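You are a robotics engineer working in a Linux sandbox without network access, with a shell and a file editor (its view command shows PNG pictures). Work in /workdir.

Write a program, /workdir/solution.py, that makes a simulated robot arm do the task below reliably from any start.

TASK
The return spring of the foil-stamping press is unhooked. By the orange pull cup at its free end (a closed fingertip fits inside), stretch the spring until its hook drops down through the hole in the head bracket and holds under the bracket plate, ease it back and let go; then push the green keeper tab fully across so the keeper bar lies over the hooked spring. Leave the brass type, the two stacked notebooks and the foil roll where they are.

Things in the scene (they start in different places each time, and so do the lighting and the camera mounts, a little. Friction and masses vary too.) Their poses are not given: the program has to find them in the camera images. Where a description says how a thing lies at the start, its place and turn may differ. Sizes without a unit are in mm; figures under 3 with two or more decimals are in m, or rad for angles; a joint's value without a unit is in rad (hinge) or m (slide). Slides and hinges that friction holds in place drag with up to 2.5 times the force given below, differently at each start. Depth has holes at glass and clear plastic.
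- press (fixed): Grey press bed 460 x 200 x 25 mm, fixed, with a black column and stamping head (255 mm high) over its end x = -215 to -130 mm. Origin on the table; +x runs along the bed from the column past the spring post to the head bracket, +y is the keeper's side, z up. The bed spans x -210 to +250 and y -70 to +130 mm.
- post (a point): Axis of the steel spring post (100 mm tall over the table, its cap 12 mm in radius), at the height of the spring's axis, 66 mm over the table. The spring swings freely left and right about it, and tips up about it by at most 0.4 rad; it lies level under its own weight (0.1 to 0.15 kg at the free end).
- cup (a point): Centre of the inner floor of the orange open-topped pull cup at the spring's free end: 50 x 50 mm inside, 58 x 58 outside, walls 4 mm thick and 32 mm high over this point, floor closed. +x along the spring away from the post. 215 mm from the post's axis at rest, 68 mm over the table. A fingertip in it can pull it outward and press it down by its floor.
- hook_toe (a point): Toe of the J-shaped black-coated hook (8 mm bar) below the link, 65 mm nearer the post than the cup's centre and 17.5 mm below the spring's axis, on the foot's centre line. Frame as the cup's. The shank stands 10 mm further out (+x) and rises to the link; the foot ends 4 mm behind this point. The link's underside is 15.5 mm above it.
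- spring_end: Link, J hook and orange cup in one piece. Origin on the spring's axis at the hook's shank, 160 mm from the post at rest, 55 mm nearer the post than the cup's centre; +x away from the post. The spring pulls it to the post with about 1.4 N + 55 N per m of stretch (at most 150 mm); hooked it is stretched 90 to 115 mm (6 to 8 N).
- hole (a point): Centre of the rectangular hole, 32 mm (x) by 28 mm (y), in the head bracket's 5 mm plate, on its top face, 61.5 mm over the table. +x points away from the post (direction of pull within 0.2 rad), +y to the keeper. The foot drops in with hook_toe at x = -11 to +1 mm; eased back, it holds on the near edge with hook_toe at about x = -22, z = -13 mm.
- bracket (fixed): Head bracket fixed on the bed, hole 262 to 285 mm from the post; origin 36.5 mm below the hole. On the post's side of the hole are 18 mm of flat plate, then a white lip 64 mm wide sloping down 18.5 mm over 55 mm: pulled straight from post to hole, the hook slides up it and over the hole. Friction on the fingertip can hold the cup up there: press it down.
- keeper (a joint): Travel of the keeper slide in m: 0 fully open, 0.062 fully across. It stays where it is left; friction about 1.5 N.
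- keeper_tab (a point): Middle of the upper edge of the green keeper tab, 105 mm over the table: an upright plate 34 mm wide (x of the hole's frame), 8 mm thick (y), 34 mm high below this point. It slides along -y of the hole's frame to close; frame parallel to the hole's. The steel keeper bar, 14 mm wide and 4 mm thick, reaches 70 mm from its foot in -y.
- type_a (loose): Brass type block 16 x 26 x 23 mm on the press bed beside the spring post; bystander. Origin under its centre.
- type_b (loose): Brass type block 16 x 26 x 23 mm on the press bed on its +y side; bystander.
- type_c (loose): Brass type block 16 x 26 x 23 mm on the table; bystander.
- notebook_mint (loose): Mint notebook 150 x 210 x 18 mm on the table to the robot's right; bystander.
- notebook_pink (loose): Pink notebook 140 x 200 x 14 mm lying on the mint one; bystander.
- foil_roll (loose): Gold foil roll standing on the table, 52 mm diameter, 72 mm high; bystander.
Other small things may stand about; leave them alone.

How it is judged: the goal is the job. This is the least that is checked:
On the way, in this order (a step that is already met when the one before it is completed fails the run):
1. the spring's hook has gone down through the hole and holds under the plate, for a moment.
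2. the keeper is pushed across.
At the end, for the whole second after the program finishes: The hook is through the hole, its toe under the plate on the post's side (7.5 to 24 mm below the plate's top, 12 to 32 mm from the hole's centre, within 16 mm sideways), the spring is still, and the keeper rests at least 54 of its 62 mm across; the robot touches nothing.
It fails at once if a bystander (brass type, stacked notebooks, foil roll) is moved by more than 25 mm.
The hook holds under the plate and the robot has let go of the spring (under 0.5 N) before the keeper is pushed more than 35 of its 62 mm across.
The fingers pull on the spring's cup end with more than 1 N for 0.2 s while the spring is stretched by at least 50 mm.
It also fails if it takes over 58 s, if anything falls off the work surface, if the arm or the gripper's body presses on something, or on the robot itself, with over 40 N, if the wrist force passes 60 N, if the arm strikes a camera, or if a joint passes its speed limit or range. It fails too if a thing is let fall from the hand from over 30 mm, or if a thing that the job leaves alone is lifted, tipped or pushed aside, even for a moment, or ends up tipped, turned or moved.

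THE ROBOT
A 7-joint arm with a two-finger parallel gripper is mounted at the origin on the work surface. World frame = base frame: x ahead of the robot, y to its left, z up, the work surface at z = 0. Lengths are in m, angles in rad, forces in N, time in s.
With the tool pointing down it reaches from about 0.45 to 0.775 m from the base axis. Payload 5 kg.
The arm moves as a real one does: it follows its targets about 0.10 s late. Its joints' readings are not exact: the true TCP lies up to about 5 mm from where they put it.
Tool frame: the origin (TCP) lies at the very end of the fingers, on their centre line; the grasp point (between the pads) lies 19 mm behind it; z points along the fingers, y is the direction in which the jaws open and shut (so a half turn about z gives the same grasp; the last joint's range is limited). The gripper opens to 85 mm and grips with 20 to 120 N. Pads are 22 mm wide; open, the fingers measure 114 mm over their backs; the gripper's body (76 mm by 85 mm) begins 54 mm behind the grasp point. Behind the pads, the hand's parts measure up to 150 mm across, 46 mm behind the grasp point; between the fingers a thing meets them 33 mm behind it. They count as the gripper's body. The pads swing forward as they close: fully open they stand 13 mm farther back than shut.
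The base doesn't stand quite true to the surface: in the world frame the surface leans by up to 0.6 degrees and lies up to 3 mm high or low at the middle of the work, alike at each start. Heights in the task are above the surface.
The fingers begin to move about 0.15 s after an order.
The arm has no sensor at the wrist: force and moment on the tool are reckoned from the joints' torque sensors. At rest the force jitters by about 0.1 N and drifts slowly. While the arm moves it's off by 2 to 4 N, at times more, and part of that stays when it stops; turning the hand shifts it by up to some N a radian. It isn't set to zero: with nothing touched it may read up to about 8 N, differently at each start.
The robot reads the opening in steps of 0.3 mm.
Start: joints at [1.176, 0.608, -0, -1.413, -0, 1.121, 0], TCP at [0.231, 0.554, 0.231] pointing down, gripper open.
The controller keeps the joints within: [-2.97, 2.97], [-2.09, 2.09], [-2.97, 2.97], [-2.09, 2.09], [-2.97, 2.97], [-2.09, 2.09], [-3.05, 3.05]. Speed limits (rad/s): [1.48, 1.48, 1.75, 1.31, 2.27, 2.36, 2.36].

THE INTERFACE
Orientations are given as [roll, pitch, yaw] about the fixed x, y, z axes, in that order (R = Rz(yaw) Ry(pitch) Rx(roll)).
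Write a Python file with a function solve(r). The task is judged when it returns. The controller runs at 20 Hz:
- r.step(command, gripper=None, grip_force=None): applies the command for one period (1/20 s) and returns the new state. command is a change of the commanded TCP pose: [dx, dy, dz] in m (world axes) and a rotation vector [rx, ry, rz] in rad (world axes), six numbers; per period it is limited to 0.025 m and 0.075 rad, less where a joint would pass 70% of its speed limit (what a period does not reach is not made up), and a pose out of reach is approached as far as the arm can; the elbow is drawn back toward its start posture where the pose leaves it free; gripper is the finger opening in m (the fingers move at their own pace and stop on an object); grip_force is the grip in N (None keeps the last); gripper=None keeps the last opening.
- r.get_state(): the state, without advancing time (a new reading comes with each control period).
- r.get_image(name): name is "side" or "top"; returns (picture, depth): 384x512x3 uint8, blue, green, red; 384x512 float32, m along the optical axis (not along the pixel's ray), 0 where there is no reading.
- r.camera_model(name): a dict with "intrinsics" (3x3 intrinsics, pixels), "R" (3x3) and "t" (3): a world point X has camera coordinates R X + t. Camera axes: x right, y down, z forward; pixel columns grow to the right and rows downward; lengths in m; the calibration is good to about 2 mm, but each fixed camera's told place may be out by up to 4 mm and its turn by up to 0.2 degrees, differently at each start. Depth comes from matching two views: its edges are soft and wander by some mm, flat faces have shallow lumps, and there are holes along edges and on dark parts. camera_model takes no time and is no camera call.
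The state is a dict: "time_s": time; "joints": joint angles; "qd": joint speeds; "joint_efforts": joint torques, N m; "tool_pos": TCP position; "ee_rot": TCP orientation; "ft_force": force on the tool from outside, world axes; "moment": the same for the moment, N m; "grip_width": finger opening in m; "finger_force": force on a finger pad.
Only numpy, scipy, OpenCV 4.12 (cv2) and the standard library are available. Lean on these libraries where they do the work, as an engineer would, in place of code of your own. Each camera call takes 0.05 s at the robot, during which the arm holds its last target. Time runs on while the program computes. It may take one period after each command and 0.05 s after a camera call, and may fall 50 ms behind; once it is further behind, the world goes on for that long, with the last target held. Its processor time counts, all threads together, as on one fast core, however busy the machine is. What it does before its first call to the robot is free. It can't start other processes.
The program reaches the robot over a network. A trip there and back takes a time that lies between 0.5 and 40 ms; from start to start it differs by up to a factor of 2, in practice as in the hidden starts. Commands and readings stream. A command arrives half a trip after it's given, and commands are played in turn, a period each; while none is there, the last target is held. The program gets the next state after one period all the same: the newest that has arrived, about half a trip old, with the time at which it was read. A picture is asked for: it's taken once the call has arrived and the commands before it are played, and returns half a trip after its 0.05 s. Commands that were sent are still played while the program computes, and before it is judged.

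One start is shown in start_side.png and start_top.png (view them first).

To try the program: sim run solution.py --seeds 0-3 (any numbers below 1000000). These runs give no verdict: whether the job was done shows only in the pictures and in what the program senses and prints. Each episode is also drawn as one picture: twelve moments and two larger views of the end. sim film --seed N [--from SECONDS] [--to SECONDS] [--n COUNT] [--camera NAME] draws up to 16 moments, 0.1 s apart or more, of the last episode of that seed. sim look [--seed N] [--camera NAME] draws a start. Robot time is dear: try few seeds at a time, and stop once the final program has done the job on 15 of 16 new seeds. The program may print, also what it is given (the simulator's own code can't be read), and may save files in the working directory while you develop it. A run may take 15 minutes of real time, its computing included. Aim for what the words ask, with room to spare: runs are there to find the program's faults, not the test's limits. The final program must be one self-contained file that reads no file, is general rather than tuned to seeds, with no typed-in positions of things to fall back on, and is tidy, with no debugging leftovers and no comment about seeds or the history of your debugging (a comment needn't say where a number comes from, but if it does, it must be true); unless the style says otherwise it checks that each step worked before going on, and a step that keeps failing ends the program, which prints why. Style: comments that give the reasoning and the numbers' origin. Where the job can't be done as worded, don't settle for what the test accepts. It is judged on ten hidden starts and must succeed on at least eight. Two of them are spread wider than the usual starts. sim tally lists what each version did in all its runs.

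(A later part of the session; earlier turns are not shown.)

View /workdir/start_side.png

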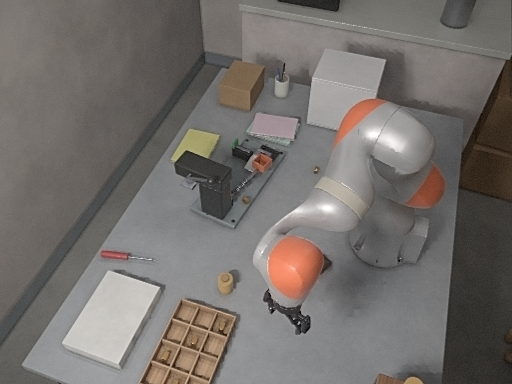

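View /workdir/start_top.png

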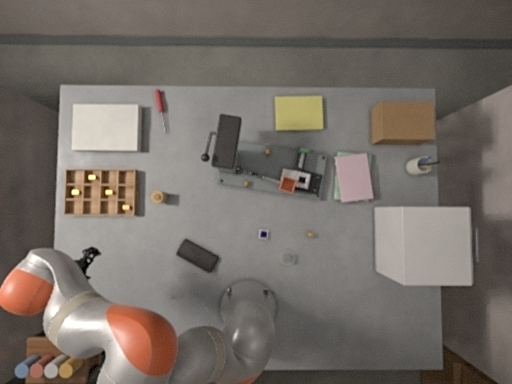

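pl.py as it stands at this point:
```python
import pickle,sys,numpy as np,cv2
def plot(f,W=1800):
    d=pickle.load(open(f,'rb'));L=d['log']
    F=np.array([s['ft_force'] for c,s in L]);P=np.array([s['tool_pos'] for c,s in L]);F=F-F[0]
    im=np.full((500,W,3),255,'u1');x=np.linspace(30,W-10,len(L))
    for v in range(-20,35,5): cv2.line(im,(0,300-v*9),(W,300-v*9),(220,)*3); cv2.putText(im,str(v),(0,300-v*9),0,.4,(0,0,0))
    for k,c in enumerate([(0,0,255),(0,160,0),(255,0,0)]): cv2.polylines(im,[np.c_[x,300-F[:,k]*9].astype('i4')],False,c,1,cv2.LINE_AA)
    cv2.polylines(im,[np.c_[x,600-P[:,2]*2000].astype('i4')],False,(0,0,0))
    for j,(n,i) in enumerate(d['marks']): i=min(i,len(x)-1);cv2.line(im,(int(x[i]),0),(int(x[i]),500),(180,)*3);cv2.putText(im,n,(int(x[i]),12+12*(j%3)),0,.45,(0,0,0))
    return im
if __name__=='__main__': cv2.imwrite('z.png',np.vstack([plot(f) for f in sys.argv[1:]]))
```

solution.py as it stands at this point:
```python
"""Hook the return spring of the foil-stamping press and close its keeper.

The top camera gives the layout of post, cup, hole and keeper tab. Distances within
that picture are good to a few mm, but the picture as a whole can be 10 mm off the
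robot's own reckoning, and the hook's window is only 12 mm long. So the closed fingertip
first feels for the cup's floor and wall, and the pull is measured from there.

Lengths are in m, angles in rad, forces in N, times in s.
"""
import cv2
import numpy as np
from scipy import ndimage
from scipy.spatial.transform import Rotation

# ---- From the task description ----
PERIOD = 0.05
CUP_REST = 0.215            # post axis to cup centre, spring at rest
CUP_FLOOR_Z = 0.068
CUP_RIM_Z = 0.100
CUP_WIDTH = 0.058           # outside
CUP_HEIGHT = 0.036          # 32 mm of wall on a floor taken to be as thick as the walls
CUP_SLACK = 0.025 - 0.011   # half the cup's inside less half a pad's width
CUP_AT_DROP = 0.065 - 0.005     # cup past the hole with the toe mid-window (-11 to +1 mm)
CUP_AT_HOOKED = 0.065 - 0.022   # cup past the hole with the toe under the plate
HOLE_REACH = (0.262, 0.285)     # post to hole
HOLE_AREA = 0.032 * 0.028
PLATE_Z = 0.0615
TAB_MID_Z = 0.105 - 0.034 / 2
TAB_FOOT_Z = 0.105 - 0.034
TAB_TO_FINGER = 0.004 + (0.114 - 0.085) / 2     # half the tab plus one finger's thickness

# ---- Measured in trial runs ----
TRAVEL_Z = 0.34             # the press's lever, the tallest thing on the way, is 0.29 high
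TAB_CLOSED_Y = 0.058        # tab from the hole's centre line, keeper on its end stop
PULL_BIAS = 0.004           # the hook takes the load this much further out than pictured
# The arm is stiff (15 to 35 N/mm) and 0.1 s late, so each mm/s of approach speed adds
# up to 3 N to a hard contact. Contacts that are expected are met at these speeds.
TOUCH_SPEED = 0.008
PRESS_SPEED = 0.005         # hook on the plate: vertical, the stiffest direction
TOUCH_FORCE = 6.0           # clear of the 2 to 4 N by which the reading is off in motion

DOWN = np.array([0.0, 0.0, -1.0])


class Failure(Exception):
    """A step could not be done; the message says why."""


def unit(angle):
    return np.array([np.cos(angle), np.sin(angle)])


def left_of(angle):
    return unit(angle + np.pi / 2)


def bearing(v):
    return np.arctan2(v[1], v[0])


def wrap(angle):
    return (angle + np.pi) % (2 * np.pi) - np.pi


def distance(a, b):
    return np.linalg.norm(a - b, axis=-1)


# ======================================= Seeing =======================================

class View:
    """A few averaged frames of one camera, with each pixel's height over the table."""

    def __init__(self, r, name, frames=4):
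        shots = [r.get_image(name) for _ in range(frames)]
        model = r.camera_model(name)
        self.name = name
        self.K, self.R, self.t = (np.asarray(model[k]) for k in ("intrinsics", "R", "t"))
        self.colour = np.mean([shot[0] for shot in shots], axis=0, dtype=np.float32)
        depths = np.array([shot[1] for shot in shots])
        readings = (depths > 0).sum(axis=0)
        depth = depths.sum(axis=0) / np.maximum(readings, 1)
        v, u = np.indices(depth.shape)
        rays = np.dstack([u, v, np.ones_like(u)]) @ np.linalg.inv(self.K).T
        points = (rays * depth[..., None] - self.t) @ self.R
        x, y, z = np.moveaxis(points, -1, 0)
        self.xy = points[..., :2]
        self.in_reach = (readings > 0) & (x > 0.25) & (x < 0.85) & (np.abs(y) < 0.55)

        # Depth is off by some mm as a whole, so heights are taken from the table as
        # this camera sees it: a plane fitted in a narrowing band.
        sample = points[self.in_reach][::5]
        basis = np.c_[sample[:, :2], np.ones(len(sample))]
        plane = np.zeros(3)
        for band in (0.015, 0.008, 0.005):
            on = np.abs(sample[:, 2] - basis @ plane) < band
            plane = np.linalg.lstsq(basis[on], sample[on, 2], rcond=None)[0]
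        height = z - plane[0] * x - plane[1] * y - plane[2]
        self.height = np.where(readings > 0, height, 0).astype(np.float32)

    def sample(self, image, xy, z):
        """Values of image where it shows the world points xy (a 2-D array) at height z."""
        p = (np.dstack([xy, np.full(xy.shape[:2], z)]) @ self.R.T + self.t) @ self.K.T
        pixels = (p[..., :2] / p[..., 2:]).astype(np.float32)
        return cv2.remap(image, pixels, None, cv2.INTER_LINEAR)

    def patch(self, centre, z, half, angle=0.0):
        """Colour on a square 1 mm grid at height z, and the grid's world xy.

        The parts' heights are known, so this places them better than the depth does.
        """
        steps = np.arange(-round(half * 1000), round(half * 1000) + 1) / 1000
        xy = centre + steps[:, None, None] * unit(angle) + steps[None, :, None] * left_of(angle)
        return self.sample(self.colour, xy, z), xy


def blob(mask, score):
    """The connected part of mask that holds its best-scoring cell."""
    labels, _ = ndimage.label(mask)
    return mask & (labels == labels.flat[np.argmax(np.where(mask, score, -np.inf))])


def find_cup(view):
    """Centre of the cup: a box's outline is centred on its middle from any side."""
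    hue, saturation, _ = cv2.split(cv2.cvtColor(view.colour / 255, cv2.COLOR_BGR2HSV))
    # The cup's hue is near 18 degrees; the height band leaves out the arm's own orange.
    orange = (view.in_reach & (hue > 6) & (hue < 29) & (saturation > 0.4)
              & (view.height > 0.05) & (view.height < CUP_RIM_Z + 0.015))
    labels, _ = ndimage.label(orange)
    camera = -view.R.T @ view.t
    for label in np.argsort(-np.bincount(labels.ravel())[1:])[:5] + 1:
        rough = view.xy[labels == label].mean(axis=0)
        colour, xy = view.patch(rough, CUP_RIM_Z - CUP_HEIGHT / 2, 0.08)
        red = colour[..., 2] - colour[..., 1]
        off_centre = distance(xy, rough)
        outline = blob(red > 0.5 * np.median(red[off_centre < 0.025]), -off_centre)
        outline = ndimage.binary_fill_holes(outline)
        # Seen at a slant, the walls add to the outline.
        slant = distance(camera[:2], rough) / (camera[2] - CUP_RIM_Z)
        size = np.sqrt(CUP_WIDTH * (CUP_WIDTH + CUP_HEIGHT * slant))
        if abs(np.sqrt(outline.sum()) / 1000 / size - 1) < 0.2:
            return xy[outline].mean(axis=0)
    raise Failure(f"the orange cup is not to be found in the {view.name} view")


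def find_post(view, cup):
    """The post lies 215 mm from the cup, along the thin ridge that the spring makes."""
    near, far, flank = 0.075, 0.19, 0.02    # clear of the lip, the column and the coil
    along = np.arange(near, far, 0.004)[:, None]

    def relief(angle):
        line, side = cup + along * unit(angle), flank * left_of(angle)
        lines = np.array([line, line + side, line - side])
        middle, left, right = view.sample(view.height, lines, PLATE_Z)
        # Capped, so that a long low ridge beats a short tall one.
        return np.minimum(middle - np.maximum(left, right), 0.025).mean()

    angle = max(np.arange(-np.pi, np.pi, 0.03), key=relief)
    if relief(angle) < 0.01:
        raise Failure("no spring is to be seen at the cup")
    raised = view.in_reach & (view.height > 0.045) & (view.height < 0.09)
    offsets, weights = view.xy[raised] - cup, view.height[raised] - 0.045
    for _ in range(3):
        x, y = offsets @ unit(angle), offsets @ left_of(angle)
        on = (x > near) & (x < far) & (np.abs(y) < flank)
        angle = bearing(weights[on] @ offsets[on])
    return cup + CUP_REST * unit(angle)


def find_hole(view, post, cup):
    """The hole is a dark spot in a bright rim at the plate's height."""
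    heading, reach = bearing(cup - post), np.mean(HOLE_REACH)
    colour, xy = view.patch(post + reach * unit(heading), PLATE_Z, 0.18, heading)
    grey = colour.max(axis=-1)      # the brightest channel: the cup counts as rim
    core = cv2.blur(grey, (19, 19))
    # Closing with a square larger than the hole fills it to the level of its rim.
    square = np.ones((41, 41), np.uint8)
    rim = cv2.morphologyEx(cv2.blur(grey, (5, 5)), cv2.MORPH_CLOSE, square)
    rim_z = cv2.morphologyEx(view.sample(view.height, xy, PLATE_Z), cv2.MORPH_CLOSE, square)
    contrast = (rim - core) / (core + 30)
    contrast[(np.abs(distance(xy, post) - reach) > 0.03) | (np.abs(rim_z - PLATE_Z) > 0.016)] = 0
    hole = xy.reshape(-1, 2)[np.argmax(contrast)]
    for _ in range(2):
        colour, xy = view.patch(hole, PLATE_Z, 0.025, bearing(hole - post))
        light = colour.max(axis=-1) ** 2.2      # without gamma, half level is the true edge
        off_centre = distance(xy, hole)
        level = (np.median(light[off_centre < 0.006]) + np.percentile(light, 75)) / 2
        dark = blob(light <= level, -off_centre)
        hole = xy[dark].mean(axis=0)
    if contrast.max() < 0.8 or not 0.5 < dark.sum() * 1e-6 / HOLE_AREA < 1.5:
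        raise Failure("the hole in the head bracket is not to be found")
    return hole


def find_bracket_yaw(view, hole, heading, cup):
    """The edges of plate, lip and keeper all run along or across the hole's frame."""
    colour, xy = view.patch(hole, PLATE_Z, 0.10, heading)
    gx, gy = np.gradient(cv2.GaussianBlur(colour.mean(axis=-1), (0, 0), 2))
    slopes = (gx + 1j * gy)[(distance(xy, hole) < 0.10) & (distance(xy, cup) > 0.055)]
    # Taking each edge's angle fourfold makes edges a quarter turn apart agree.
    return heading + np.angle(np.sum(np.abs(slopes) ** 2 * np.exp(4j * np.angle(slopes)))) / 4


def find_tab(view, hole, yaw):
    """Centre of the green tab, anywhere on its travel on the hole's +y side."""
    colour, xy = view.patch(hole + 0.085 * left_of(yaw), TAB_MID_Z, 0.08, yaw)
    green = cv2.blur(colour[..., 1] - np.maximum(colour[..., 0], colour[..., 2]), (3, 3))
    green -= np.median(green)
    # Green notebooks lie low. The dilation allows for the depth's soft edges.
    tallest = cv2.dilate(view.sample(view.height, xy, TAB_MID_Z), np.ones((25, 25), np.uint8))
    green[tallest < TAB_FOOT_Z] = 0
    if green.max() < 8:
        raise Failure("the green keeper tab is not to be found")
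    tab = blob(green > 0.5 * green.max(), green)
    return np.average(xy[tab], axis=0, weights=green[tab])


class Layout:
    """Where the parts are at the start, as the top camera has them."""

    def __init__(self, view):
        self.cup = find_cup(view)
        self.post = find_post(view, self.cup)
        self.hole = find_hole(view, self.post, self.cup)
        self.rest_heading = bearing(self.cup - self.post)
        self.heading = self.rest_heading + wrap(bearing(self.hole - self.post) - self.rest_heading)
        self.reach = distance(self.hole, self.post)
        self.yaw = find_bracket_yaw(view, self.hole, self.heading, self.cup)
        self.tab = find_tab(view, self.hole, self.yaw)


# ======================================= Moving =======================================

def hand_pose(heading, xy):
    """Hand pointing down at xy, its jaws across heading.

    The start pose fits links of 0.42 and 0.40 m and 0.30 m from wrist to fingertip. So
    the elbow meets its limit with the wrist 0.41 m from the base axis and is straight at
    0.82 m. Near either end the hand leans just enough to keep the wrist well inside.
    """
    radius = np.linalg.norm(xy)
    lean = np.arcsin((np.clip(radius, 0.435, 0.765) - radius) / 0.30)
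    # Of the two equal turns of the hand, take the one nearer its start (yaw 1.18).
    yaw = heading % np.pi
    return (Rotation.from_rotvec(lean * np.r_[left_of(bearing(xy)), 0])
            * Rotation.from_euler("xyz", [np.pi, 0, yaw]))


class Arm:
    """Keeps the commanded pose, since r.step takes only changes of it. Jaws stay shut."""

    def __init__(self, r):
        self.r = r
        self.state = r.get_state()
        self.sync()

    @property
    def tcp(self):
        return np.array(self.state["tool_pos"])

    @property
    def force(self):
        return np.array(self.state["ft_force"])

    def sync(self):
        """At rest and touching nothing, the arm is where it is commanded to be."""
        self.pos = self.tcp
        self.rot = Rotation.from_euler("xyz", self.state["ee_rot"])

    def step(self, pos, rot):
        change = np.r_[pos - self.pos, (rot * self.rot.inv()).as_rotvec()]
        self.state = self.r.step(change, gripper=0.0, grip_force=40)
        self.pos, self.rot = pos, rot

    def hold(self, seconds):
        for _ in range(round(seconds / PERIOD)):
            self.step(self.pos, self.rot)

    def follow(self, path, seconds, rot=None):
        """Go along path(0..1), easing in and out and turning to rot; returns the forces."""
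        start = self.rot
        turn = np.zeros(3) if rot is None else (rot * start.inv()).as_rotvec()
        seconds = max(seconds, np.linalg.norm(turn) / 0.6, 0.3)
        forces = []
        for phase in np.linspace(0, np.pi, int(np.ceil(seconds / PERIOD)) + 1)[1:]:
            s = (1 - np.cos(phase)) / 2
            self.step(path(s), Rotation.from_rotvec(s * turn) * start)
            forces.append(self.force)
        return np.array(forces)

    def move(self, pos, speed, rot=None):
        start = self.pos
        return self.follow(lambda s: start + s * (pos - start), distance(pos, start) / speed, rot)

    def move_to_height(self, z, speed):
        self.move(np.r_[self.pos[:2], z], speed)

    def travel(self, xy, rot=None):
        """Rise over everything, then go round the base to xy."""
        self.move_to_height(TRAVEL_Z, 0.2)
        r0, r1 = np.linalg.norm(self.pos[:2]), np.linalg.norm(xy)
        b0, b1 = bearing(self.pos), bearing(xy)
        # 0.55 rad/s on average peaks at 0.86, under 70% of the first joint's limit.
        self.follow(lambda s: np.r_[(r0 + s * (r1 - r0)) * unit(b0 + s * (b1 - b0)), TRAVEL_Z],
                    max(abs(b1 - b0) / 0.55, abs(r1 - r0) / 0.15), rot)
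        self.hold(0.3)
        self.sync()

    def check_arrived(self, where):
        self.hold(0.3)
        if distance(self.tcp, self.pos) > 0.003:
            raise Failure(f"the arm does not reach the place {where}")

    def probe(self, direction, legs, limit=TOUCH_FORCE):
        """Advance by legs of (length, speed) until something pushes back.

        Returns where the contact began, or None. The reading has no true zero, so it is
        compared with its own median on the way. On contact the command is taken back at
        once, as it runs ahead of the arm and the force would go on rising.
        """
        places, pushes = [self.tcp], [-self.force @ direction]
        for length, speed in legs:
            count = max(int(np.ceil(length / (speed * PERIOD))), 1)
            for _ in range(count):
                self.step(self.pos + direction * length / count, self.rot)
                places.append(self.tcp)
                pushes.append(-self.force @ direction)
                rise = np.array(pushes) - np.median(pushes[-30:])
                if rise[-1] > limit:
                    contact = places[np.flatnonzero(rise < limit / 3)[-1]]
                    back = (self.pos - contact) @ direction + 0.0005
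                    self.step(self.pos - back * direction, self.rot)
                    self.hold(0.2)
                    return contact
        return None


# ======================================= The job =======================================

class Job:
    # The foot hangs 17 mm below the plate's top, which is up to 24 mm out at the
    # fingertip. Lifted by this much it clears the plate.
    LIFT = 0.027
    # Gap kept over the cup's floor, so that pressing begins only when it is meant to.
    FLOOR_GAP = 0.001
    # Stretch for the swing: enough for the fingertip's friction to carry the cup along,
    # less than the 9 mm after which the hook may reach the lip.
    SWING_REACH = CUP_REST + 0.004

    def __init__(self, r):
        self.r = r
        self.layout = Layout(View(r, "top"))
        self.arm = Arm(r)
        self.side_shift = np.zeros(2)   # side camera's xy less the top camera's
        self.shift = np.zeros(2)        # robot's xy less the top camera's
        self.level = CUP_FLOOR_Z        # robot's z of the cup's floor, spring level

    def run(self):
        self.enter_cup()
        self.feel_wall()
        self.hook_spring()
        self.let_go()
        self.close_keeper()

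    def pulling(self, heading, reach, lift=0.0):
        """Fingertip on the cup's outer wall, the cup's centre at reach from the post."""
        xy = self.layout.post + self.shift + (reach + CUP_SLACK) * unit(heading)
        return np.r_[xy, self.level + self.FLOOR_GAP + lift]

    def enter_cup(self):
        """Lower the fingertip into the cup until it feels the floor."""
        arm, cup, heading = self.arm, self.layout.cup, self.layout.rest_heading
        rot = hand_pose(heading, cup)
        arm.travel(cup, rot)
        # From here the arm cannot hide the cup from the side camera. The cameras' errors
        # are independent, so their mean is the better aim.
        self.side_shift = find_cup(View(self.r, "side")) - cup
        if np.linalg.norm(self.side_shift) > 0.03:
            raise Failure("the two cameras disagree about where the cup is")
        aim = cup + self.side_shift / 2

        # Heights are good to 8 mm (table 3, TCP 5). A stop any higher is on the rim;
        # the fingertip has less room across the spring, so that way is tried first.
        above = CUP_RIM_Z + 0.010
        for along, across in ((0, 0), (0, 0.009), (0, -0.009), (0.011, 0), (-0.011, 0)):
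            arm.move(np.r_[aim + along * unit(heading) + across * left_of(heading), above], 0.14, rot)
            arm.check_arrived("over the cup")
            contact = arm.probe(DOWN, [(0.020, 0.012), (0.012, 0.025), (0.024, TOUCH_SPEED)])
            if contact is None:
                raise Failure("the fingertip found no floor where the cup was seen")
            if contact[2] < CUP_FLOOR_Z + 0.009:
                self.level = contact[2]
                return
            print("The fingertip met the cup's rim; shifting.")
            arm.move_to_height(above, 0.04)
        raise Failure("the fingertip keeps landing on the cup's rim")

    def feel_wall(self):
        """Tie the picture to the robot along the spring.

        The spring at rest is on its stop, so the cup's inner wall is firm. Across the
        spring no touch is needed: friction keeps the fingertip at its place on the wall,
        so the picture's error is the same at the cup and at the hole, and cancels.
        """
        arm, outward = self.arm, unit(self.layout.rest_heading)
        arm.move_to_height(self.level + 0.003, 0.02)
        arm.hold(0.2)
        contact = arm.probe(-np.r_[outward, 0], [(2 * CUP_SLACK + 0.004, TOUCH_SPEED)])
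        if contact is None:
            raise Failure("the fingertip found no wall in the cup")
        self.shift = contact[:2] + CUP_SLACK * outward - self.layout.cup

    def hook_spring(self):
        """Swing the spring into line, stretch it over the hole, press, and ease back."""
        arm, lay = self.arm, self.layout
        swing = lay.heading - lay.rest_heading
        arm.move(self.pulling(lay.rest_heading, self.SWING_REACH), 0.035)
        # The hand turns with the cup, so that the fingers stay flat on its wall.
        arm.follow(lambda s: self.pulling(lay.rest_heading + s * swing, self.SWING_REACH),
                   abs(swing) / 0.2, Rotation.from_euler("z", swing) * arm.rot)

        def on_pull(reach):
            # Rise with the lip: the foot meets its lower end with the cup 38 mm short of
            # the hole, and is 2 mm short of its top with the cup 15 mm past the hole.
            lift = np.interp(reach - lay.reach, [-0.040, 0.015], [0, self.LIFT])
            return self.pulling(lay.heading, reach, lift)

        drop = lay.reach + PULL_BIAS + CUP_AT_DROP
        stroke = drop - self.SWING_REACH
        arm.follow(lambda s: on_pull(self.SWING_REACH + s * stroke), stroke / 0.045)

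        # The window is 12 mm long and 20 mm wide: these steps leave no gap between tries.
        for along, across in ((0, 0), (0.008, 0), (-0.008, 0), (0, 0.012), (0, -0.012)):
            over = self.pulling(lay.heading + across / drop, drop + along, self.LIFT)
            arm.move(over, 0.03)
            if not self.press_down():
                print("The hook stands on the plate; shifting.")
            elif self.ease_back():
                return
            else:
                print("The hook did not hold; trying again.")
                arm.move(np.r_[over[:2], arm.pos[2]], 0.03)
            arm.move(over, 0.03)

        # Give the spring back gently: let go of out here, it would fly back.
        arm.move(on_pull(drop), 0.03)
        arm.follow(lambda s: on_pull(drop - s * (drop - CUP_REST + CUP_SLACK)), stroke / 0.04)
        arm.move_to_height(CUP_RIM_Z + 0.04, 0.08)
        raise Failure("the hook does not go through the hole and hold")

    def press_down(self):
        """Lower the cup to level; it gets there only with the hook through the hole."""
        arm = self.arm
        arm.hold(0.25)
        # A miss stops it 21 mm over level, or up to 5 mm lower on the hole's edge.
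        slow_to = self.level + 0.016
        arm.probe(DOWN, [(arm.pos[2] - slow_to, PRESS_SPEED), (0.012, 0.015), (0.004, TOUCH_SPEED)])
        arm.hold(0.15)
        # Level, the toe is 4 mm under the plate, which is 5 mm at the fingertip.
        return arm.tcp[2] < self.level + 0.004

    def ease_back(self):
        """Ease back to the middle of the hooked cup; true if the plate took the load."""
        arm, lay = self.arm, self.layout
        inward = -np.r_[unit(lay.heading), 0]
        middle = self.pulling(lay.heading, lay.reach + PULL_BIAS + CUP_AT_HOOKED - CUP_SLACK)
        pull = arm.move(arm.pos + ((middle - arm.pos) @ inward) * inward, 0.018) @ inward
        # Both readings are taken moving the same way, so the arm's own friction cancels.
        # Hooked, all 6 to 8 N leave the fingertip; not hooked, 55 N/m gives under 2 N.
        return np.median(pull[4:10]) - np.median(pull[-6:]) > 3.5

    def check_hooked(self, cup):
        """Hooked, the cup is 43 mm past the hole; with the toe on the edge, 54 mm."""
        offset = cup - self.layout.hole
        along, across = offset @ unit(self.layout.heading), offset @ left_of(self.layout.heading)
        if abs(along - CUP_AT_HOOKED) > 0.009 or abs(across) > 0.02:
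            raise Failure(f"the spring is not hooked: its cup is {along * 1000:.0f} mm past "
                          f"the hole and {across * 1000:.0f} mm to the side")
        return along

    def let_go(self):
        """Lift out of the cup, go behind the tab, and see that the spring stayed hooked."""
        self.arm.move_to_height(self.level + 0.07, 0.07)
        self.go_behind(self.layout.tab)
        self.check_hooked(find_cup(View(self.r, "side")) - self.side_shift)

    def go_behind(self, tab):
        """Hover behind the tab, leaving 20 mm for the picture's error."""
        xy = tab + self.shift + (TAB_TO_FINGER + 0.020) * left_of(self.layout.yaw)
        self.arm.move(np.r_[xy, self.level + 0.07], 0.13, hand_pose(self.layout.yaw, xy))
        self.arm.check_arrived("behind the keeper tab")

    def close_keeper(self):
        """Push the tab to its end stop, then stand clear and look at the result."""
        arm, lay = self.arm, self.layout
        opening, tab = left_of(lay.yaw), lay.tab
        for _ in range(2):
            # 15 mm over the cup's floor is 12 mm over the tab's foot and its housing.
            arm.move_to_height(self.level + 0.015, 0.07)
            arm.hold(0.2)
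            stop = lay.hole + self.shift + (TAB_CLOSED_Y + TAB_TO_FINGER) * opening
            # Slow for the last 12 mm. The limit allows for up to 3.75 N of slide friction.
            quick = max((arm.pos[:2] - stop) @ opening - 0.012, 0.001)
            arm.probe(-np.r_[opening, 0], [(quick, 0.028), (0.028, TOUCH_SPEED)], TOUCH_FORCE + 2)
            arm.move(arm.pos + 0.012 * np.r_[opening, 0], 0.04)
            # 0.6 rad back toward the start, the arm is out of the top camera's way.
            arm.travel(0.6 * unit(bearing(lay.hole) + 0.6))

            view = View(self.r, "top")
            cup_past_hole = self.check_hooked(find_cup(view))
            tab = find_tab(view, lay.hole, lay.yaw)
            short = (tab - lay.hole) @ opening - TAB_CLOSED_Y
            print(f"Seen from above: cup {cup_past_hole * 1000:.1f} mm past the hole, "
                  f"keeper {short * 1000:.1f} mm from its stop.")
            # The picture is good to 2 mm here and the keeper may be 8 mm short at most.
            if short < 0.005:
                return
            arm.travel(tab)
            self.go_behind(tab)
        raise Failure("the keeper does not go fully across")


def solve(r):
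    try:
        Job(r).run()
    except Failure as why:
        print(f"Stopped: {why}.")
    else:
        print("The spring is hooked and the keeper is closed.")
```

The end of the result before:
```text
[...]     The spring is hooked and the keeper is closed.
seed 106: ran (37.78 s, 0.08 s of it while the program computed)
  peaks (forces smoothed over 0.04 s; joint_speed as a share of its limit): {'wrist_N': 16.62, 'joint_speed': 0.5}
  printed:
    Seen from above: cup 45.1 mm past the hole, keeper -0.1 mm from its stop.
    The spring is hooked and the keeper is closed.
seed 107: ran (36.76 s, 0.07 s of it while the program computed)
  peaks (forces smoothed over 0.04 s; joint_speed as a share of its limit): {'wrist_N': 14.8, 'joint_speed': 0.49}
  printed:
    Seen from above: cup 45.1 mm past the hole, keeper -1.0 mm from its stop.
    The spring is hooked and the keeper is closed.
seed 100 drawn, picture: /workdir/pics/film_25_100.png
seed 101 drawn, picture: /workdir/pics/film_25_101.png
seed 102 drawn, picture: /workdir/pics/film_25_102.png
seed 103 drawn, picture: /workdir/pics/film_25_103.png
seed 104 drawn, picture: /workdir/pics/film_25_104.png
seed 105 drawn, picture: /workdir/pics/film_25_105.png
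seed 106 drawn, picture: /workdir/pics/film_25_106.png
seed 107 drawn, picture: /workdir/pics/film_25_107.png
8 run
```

```bash
cd /workdir; cat solution.py logw.py > exp.py; sim run exp.py --seeds 105 > o.txt; sim run exp.py --seeds 101 >> o.txt; cat o.txt; python3 pl.py $(grep -o 'data/run.*pkl' o.txt)
python3 - <<'E'
import re,pickle,numpy as np,cv2
from solution import *
T=[]
for f in re.findall(r'data/run.*pkl',open('o.txt').read()):
    d=pickle.load(open(f,'rb'))
    class Fake:
        def __init__(s,L): s.L=list(L)
        def get_image(s,n): return s.L.pop()[2]
        def camera_model(s,n): return d[n+'_m']
    a=View(Fake(d['ims'][:4]),'top');b=View(Fake(d['ims'][-4:]),'top');l=Layout(a)
    T+=[cv2.resize(v.patch(l.hole+.03*left_of(l.yaw),.075,.11,l.yaw)[0].astype('u1'),None,fx=2,fy=2) for v in(a,b)]
im=np.hstack(T);z=cv2.imread('z.png');cv2.imwrite('z.png',np.vstack([z[:,:im.shape[1]],im]))
E
```

View /workdir/z.png

View /workdir/pics/film_25_102.png

```text
seed 105: ran (34.88 s, 0.1 s of it while the program computed)
  peaks (forces smoothed over 0.04 s; joint_speed as a share of its limit): {'wrist_N': 16.72, 'joint_speed': 0.51}
  printed:
      probe t=9.7 -1.6 peak 6.5 
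      probe t=11.9 3.0 peak 10.1 
    cup [517.5   4.2] L 267.7 swing 0.16 yaw 0.02 tab 122.4 | side_shift [ 9.4 -7.4] shift along 8.7 level 66.4
      probe t=20.5 none peak 1.4 
    ease True drop 7.1 released after 14.7 z -0.0
      cup at [44.8 -0.3]
      probe t=30.3 15.1 peak 13.8 ('stop err', 5.1)
      cup at [46.2  1.5]
      tab y 61.9 moved 60.6
    Seen from above: cup 46.2 mm past the hole, keeper 3.9 mm from its stop.
    The spring is hooked and the keeper is closed.
    data/run_1799219933524281613.pkl
seed 105 drawn, picture: /workdir/pics/film_26_105.png
1 run
seed 101: ran (35.92 s, 0.13 s of it while the program computed)
  peaks (forces smoothed over 0.04 s; joint_speed as a share of its limit): {'wrist_N': 12.02, 'joint_speed': 0.51}
  printed:
      probe t=9.9 -2.7 peak 6.7 
      probe t=12.7 3.0 peak 10.8 
    cup [461.6 -25.9] L 266.0 swing 0.14 yaw -0.07 tab 120.5 | side_shift [4.  4.1] shift along 1.6 level 65.3
      probe t=21.1 none peak 1.3 
    ease True drop 7.4 released after 17.1 z -0.1
      cup at [42.3 -0.1]
      probe t=31.4 15.0 peak 10.3 ('stop err', 0.2)
      cup at [45.4  1.2]
      tab y 60.8 moved 59.7
    Seen from above: cup 45.4 mm past the hole, keeper 2.8 mm from its stop.
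    The spring is hooked and the keeper is closed.
    data/run_1799219960191953058.pkl
seed 101 drawn, picture: /workdir/pics/film_27_101.png
1 run
```

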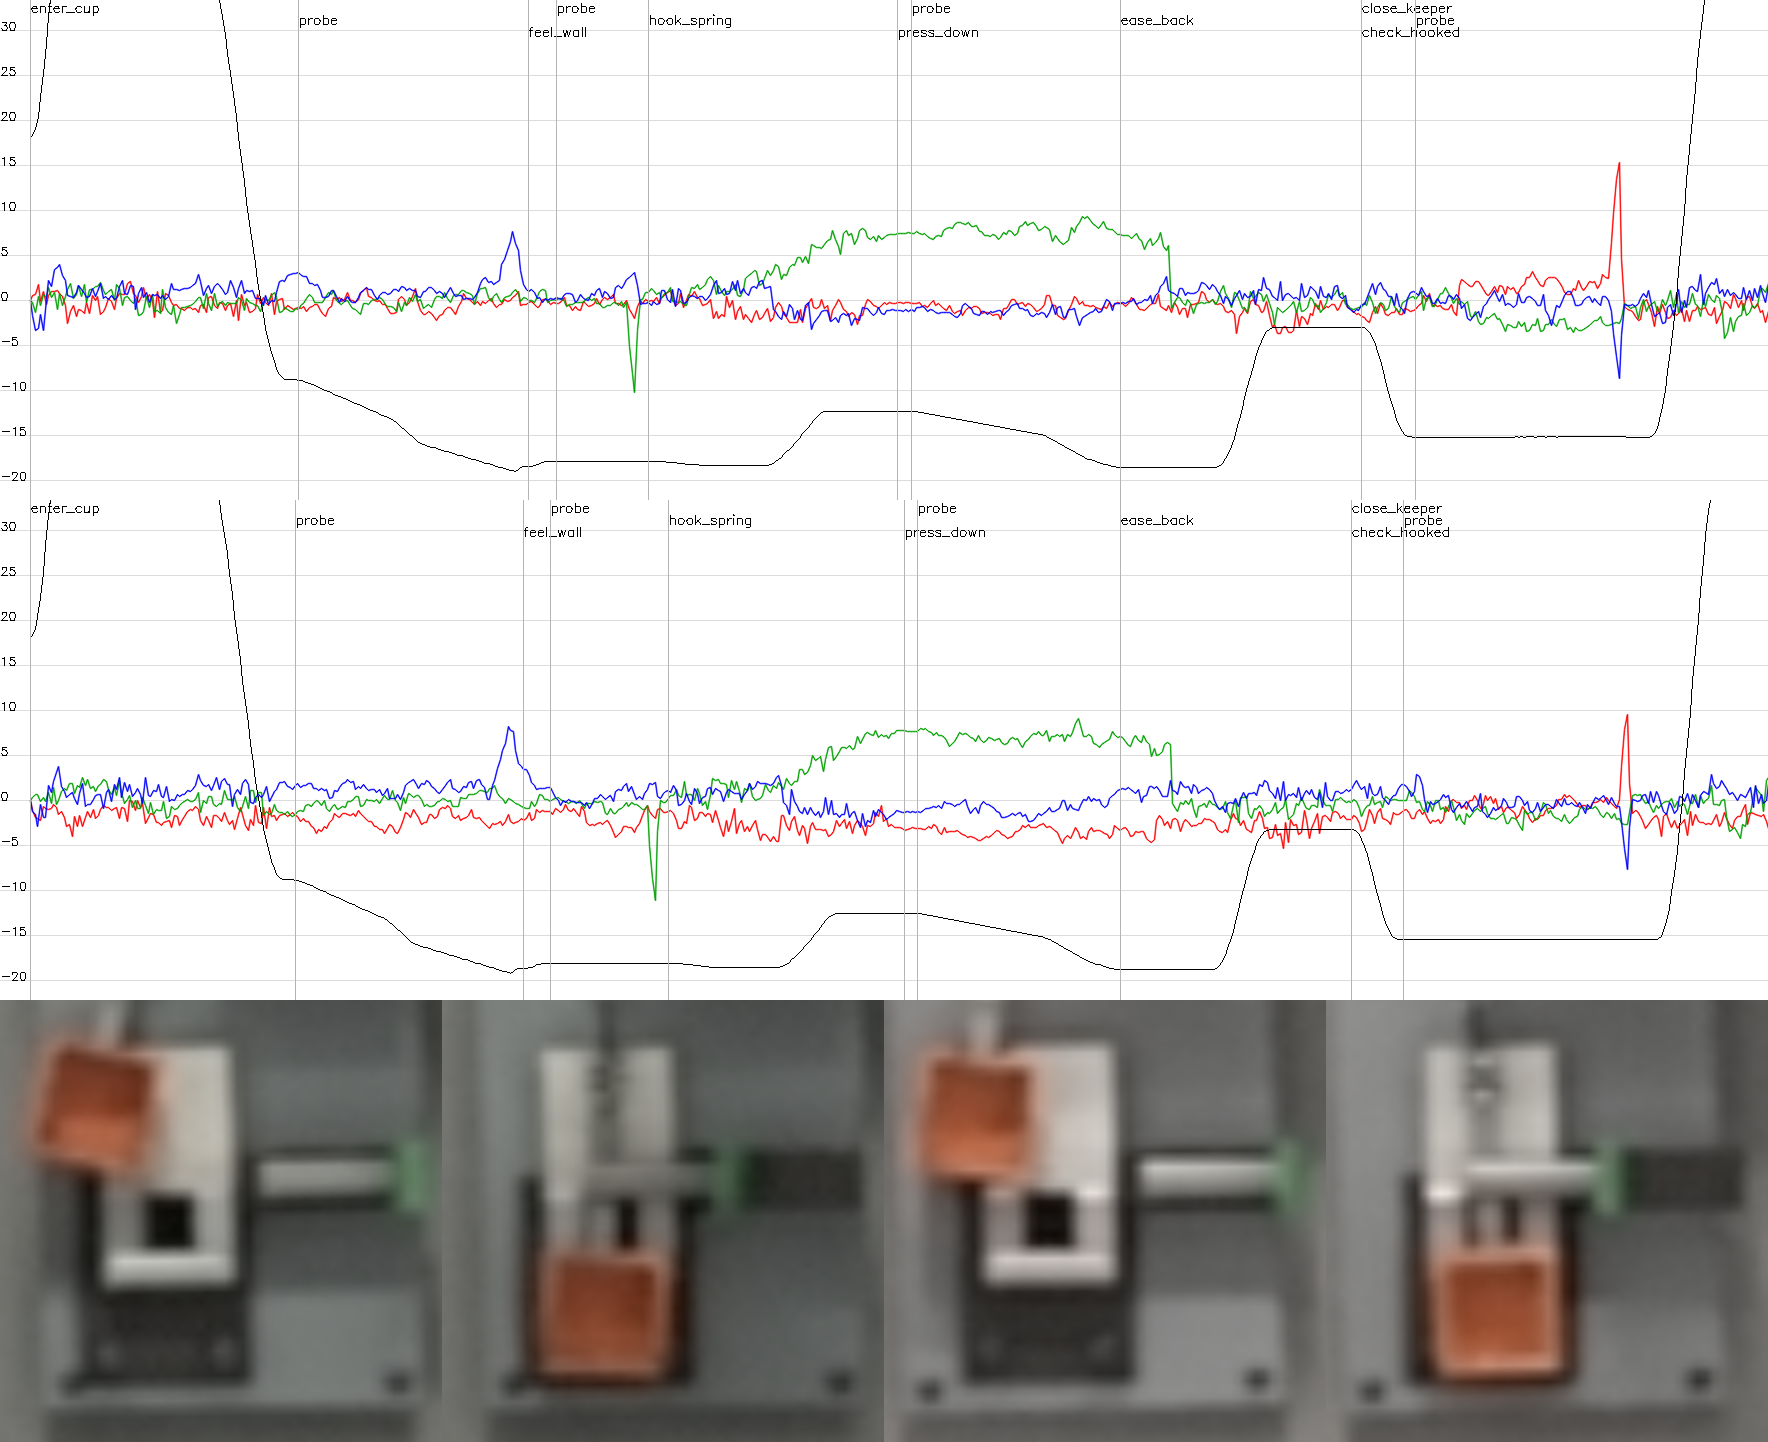

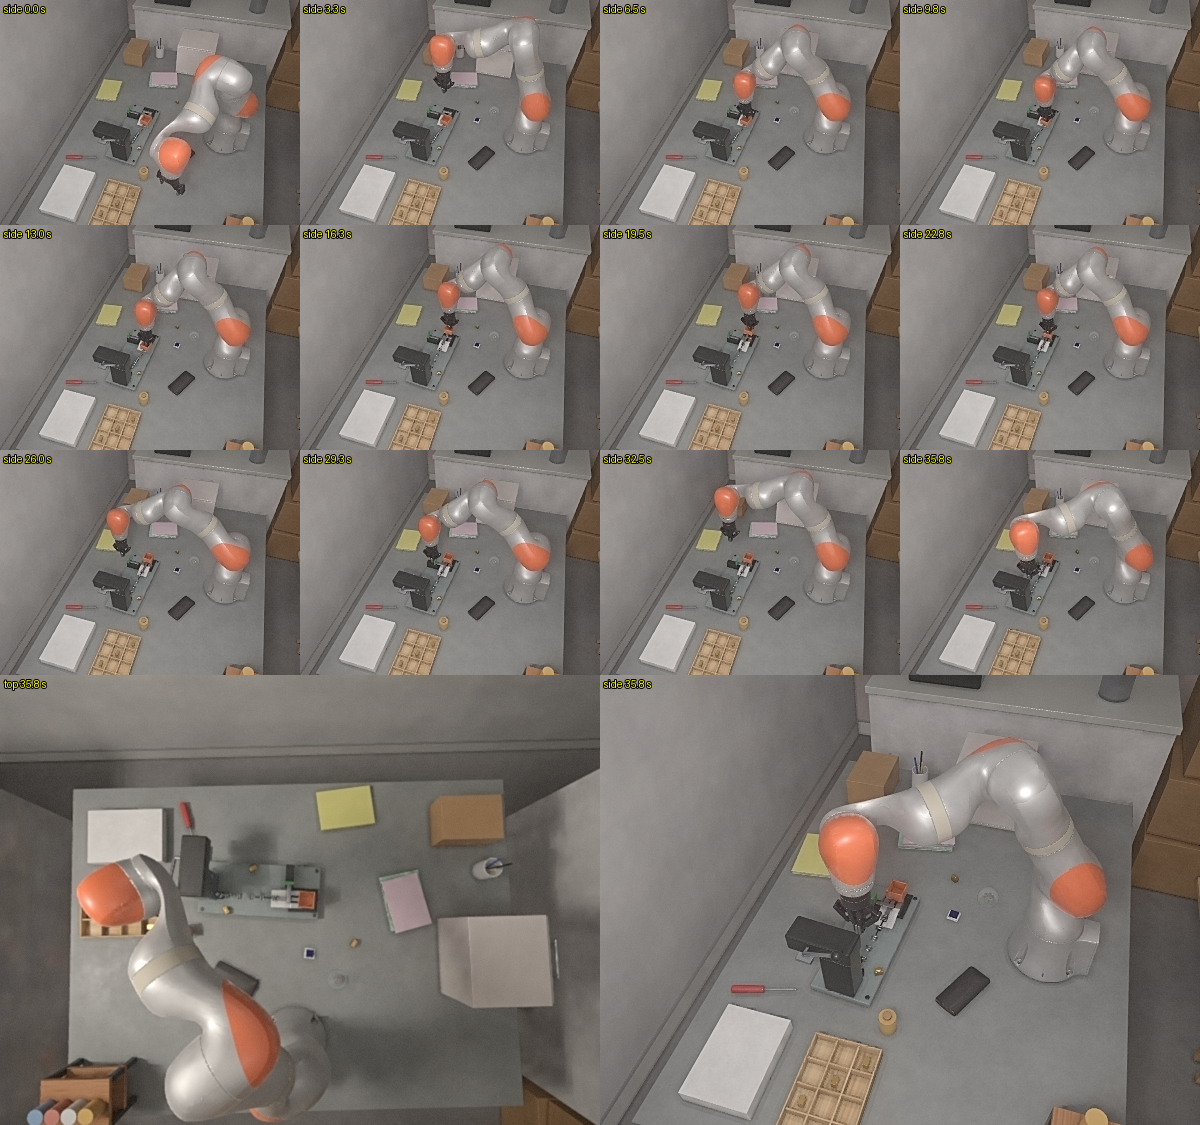

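```bash
cd /workdir; python3 - <<'E'
s=open('solution.py').read()
def rep(a,b):
    global s
    assert s.count(a)==1,a; s=s.replace(a,b)
rep("PERIOD = 0.05\n","PERIOD = 0.05\nTIME_LIMIT = 58.0\n")
rep("""            arm.probe(-np.r_[opening, 0], [(quick, 0.028), (0.028, TOUCH_SPEED)], TOUCH_FORCE + 2)
""","""            legs = [(quick, 0.028), (0.028, TOUCH_SPEED)]
            stopped = arm.probe(-np.r_[opening, 0], legs, TOUCH_FORCE + 2) is not None
""")
rep("""            # The picture is good to 2 mm here and the keeper may be 8 mm short at most.
            if short < 0.005:
                return
""","""            # A closed tab can look up to 4 mm short, so the picture serves only to confirm
            # that the stop felt was the end stop, and not the bar catching on the spring.
            if stopped and short < 0.007:
                return
            if arm.state["time_s"] > TIME_LIMIT - 16:   # no time left for another push
                break
""")
open('solution.py','w').write(s)
t=s.replace("legs = [(quick, 0.028), (0.028, TOUCH_SPEED)]","legs = [(quick, 0.028), (0.028, TOUCH_SPEED)][:1+_]")
open('f_keep.py','w').write(t+open('logw.py').read())
E
sim run f_keep.py --seeds 7
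```

```text
seed 7: ran (44.08 s, 0.13 s of it while the program computed)
  peaks (forces smoothed over 0.04 s; joint_speed as a share of its limit): {'wrist_N': 15.96, 'joint_speed': 0.55}
  printed:
      probe t=9.7 -1.9 peak 6.8 
      probe t=12.3 3.0 peak 10.0 
    cup [526.8  22. ] L 267.2 swing 0.18 yaw 0.02 tab 117.6 | side_shift [-3.6  3.3] shift along -1.0 level 66.1
      probe t=20.9 none peak 2.5 
    ease True drop 6.9 released after 17.2 z -0.0
      cup at [43.1  0.2]
      probe t=29.2 none peak 2.0 
      cup at [45.  0.]
      tab y 70.6 moved 47.0
    Seen from above: cup 45.0 mm past the hole, keeper 12.6 mm from its stop.
      probe t=39.5 15.0 peak 12.3 ('stop err', 1.9)
      cup at [45.4  0.3]
      tab y 60.5 moved 57.1
    Seen from above: cup 45.4 mm past the hole, keeper 2.5 mm from its stop.
    The spring is hooked and the keeper is closed.
    data/run_1799220052566081459.pkl
seed 7 drawn, picture: /workdir/pics/film_28_7.png
1 run
```

```bash
cd /workdir; sim run solution.py --seeds 200-207 | grep -v drawn
```

```text
seed 200: ran (36.34 s, 0.08 s of it while the program computed)
  peaks (forces smoothed over 0.04 s; joint_speed as a share of its limit): {'wrist_N': 19.02, 'joint_speed': 0.5}
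  printed:
    Seen from above: cup 44.9 mm past the hole, keeper 1.1 mm from its stop.
    The spring is hooked and the keeper is closed.
seed 201: ran (34.95 s, 0.07 s of it while the program computed)
  peaks (forces smoothed over 0.04 s; joint_speed as a share of its limit): {'wrist_N': 16.2, 'joint_speed': 0.51}
  printed:
    Seen from above: cup 48.0 mm past the hole, keeper 1.4 mm from its stop.
    The spring is hooked and the keeper is closed.
seed 202: ran (35.98 s, 0.07 s of it while the program computed)
  peaks (forces smoothed over 0.04 s; joint_speed as a share of its limit): {'wrist_N': 18.41, 'joint_speed': 0.5}
  printed:
    Seen from above: cup 46.1 mm past the hole, keeper 0.1 mm from its stop.
    The spring is hooked and the keeper is closed.
seed 203: ran (35.19 s, 0.07 s of it while the program computed)
  peaks (forces smoothed over 0.04 s; joint_speed as a share of its limit): {'wrist_N': 14.81, 'joint_speed': 0.51}
  printed:
    Seen from above: cup 45.5 mm past the hole, keeper -0.1 mm from its stop.
    The spring is hooked and the keeper is closed.
seed 204: ran (34.77 s, 0.06 s of it while the program computed)
  peaks (forces smoothed over 0.04 s; joint_speed as a share of its limit): {'wrist_N': 12.02, 'joint_speed': 0.58}
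  printed:
    Seen from above: cup 44.3 mm past the hole, keeper -0.0 mm from its stop.
    The spring is hooked and the keeper is closed.
seed 205: ran (34.83 s, 0.06 s of it while the program computed)
  peaks (forces smoothed over 0.04 s; joint_speed as a share of its limit): {'wrist_N': 15.48, 'joint_speed': 0.55}
  printed:
    Seen from above: cup 45.6 mm past the hole, keeper 0.9 mm from its stop.
    The spring is hooked and the keeper is closed.
seed 206: ran (35.73 s, 0.05 s of it while the program computed)
  peaks (forces smoothed over 0.04 s; joint_speed as a share of its limit): {'wrist_N': 18.98, 'joint_speed': 0.56}
  printed:
    Seen from above: cup 47.9 mm past the hole, keeper 0.4 mm from its stop.
    The spring is hooked and the keeper is closed.
seed 207: ran (35.91 s, 0.06 s of it while the program computed)
  peaks (forces smoothed over 0.04 s; joint_speed as a share of its limit): {'wrist_N': 17.41, 'joint_speed': 0.5}
  printed:
    Seen from above: cup 44.9 mm past the hole, keeper -1.3 mm from its stop.
    The spring is hooked and the keeper is closed.
8 run
```

```bash
cd /workdir; sim run solution.py --seeds 208-215 | grep -v drawn; sim tally solution.py | tail -25; python3 - <<'E'
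import glob,cv2,numpy as np
T=[]
for s in range(200,216):
    im=cv2.imread(sorted(glob.glob('pics/film_*_%d.png'%s))[-1])[675:,:600]
    T.append(cv2.resize(im[140:290,170:440],None,fx=1.8,fy=1.8,interpolation=cv2.INTER_CUBIC))
cv2.imwrite('z.png',np.vstack([np.hstack(T[i:i+4]) for i in range(0,16,4)]))
E
```

View /workdir/z.png

```text
seed 208: ran (36.73 s, 0.06 s of it while the program computed)
  peaks (forces smoothed over 0.04 s; joint_speed as a share of its limit): {'wrist_N': 17.41, 'joint_speed': 0.54}
  printed:
    Seen from above: cup 45.2 mm past the hole, keeper -0.1 mm from its stop.
    The spring is hooked and the keeper is closed.
seed 209: ran (37.8 s, 0.07 s of it while the program computed)
  peaks (forces smoothed over 0.04 s; joint_speed as a share of its limit): {'wrist_N': 21.72, 'joint_speed': 0.5}
  printed:
    Seen from above: cup 44.1 mm past the hole, keeper -0.6 mm from its stop.
    The spring is hooked and the keeper is closed.
seed 210: ran (36.22 s, 0.06 s of it while the program computed)
  peaks (forces smoothed over 0.04 s; joint_speed as a share of its limit): {'wrist_N': 15.26, 'joint_speed': 0.5}
  printed:
    Seen from above: cup 46.4 mm past the hole, keeper 2.3 mm from its stop.
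    The spring is hooked and the keeper is closed.
seed 211: ran (36.57 s, 0.07 s of it while the program computed)
  peaks (forces smoothed over 0.04 s; joint_speed as a share of its limit): {'wrist_N': 15.67, 'joint_speed': 0.49}
  printed:
    Seen from above: cup 44.3 mm past the hole, keeper 0.7 mm from its stop.
    The spring is hooked and the keeper is closed.
seed 212: ran (35.81 s, 0.07 s of it while the program computed)
  peaks (forces smoothed over 0.04 s; joint_speed as a share of its limit): {'wrist_N': 14.73, 'joint_speed': 0.5}
  printed:
    Seen from above: cup 44.0 mm past the hole, keeper 0.2 mm from its stop.
    The spring is hooked and the keeper is closed.
seed 213: ran (36.37 s, 0.06 s of it while the program computed)
  peaks (forces smoothed over 0.04 s; joint_speed as a share of its limit): {'wrist_N': 17.95, 'joint_speed': 0.53}
  printed:
    Seen from above: cup 44.9 mm past the hole, keeper 1.1 mm from its stop.
    The spring is hooked and the keeper is closed.
seed 214: ran (36.33 s, 0.07 s of it while the program computed)
  peaks (forces smoothed over 0.04 s; joint_speed as a share of its limit): {'wrist_N': 14.8, 'joint_speed': 0.51}
  printed:
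    Seen from above: cup 46.0 mm past the hole, keeper -0.6 mm from its stop.
    The spring is hooked and the keeper is closed.
seed 215: ran (35.44 s, 0.06 s of it while the program computed)
  peaks (forces smoothed over 0.04 s; joint_speed as a share of its limit): {'wrist_N': 13.11, 'joint_speed': 0.51}
  printed:
    Seen from above: cup 45.5 mm past the hole, keeper 0.8 mm from its stop.
    The spring is hooked and the keeper is closed.
8 run
version 1, cap.py: 8 runs, on seeds 0-7; peak wrist force 0 N, highest fall 0 mm, largest shift of a thing to be left alone 0 mm
version 2, exp.py: 2 runs, on seeds 1-2; peak wrist force 38 N, highest fall 0 mm, largest shift of a thing to be left alone 0 mm
version 3, exp.py: 4 runs, on seeds 0-3; peak wrist force 16 N, highest fall 0 mm, largest shift of a thing to be left alone 0 mm
version 4, f_rim.py: 1 runs, on seeds 4; peak wrist force 15 N, highest fall 0 mm, largest shift of a thing to be left alone 0 mm
version 5, f_long.py: 1 runs, on seeds 5; peak wrist force 14 N, highest fall 0 mm, largest shift of a thing to be left alone 0 mm
version 6, f_lean.py: 1 runs, on seeds 6; peak wrist force 14 N, highest fall 0 mm, largest shift of a thing to be left alone 0 mm
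version 7, solution.py: 8 runs, on seeds 100-107; peak wrist force 17 N, highest fall 0 mm, largest shift of a thing to be left alone 0 mm
version 8, exp.py: 2 runs, on seeds 101,105; peak wrist force 17 N, highest fall 0 mm, largest shift of a thing to be left alone 0 mm
version 9, f_keep.py: 1 runs, on seeds 7; peak wrist force 16 N, highest fall 0 mm, largest shift of a thing to be left alone 0 mm
version 10, solution.py as it stands: 16 runs, on seeds 200-215; peak wrist force 22 N, highest fall 0 mm, largest shift of a thing to be left alone 0 mm
```

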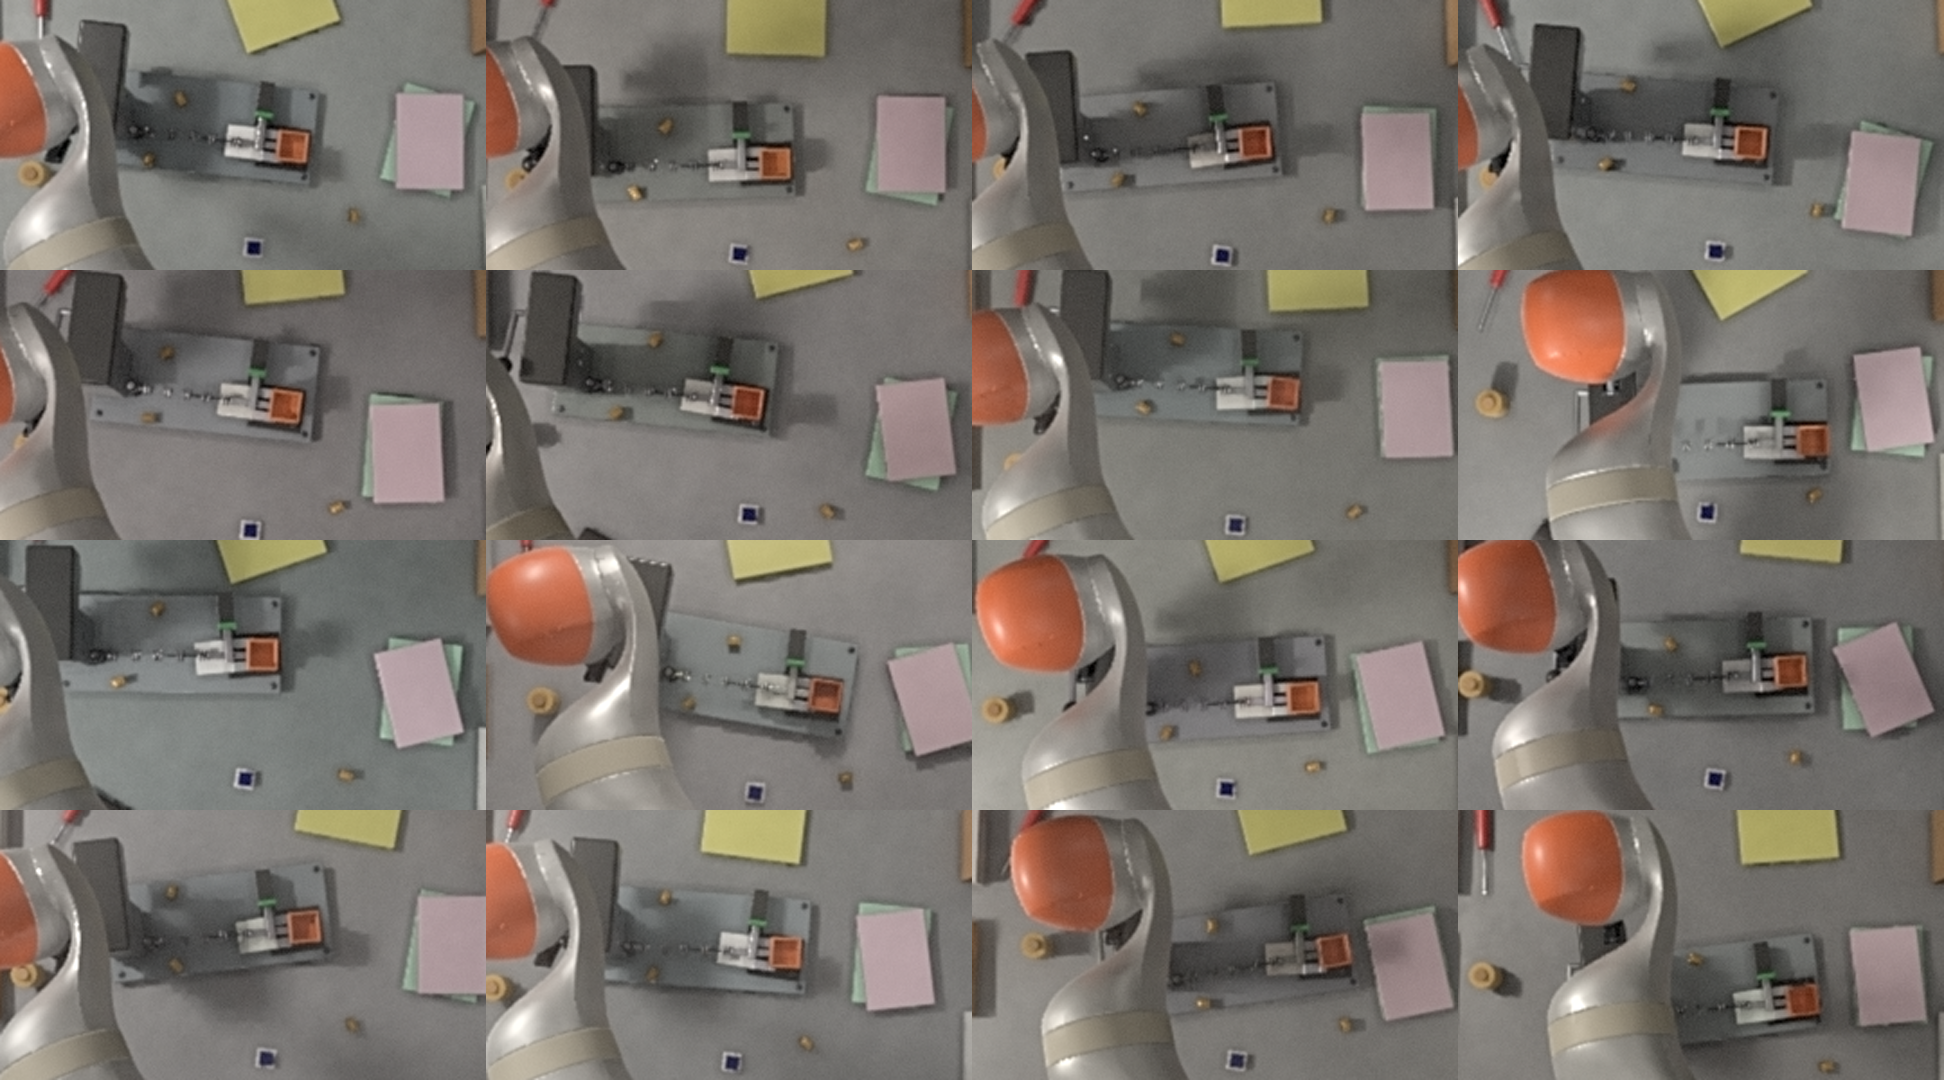

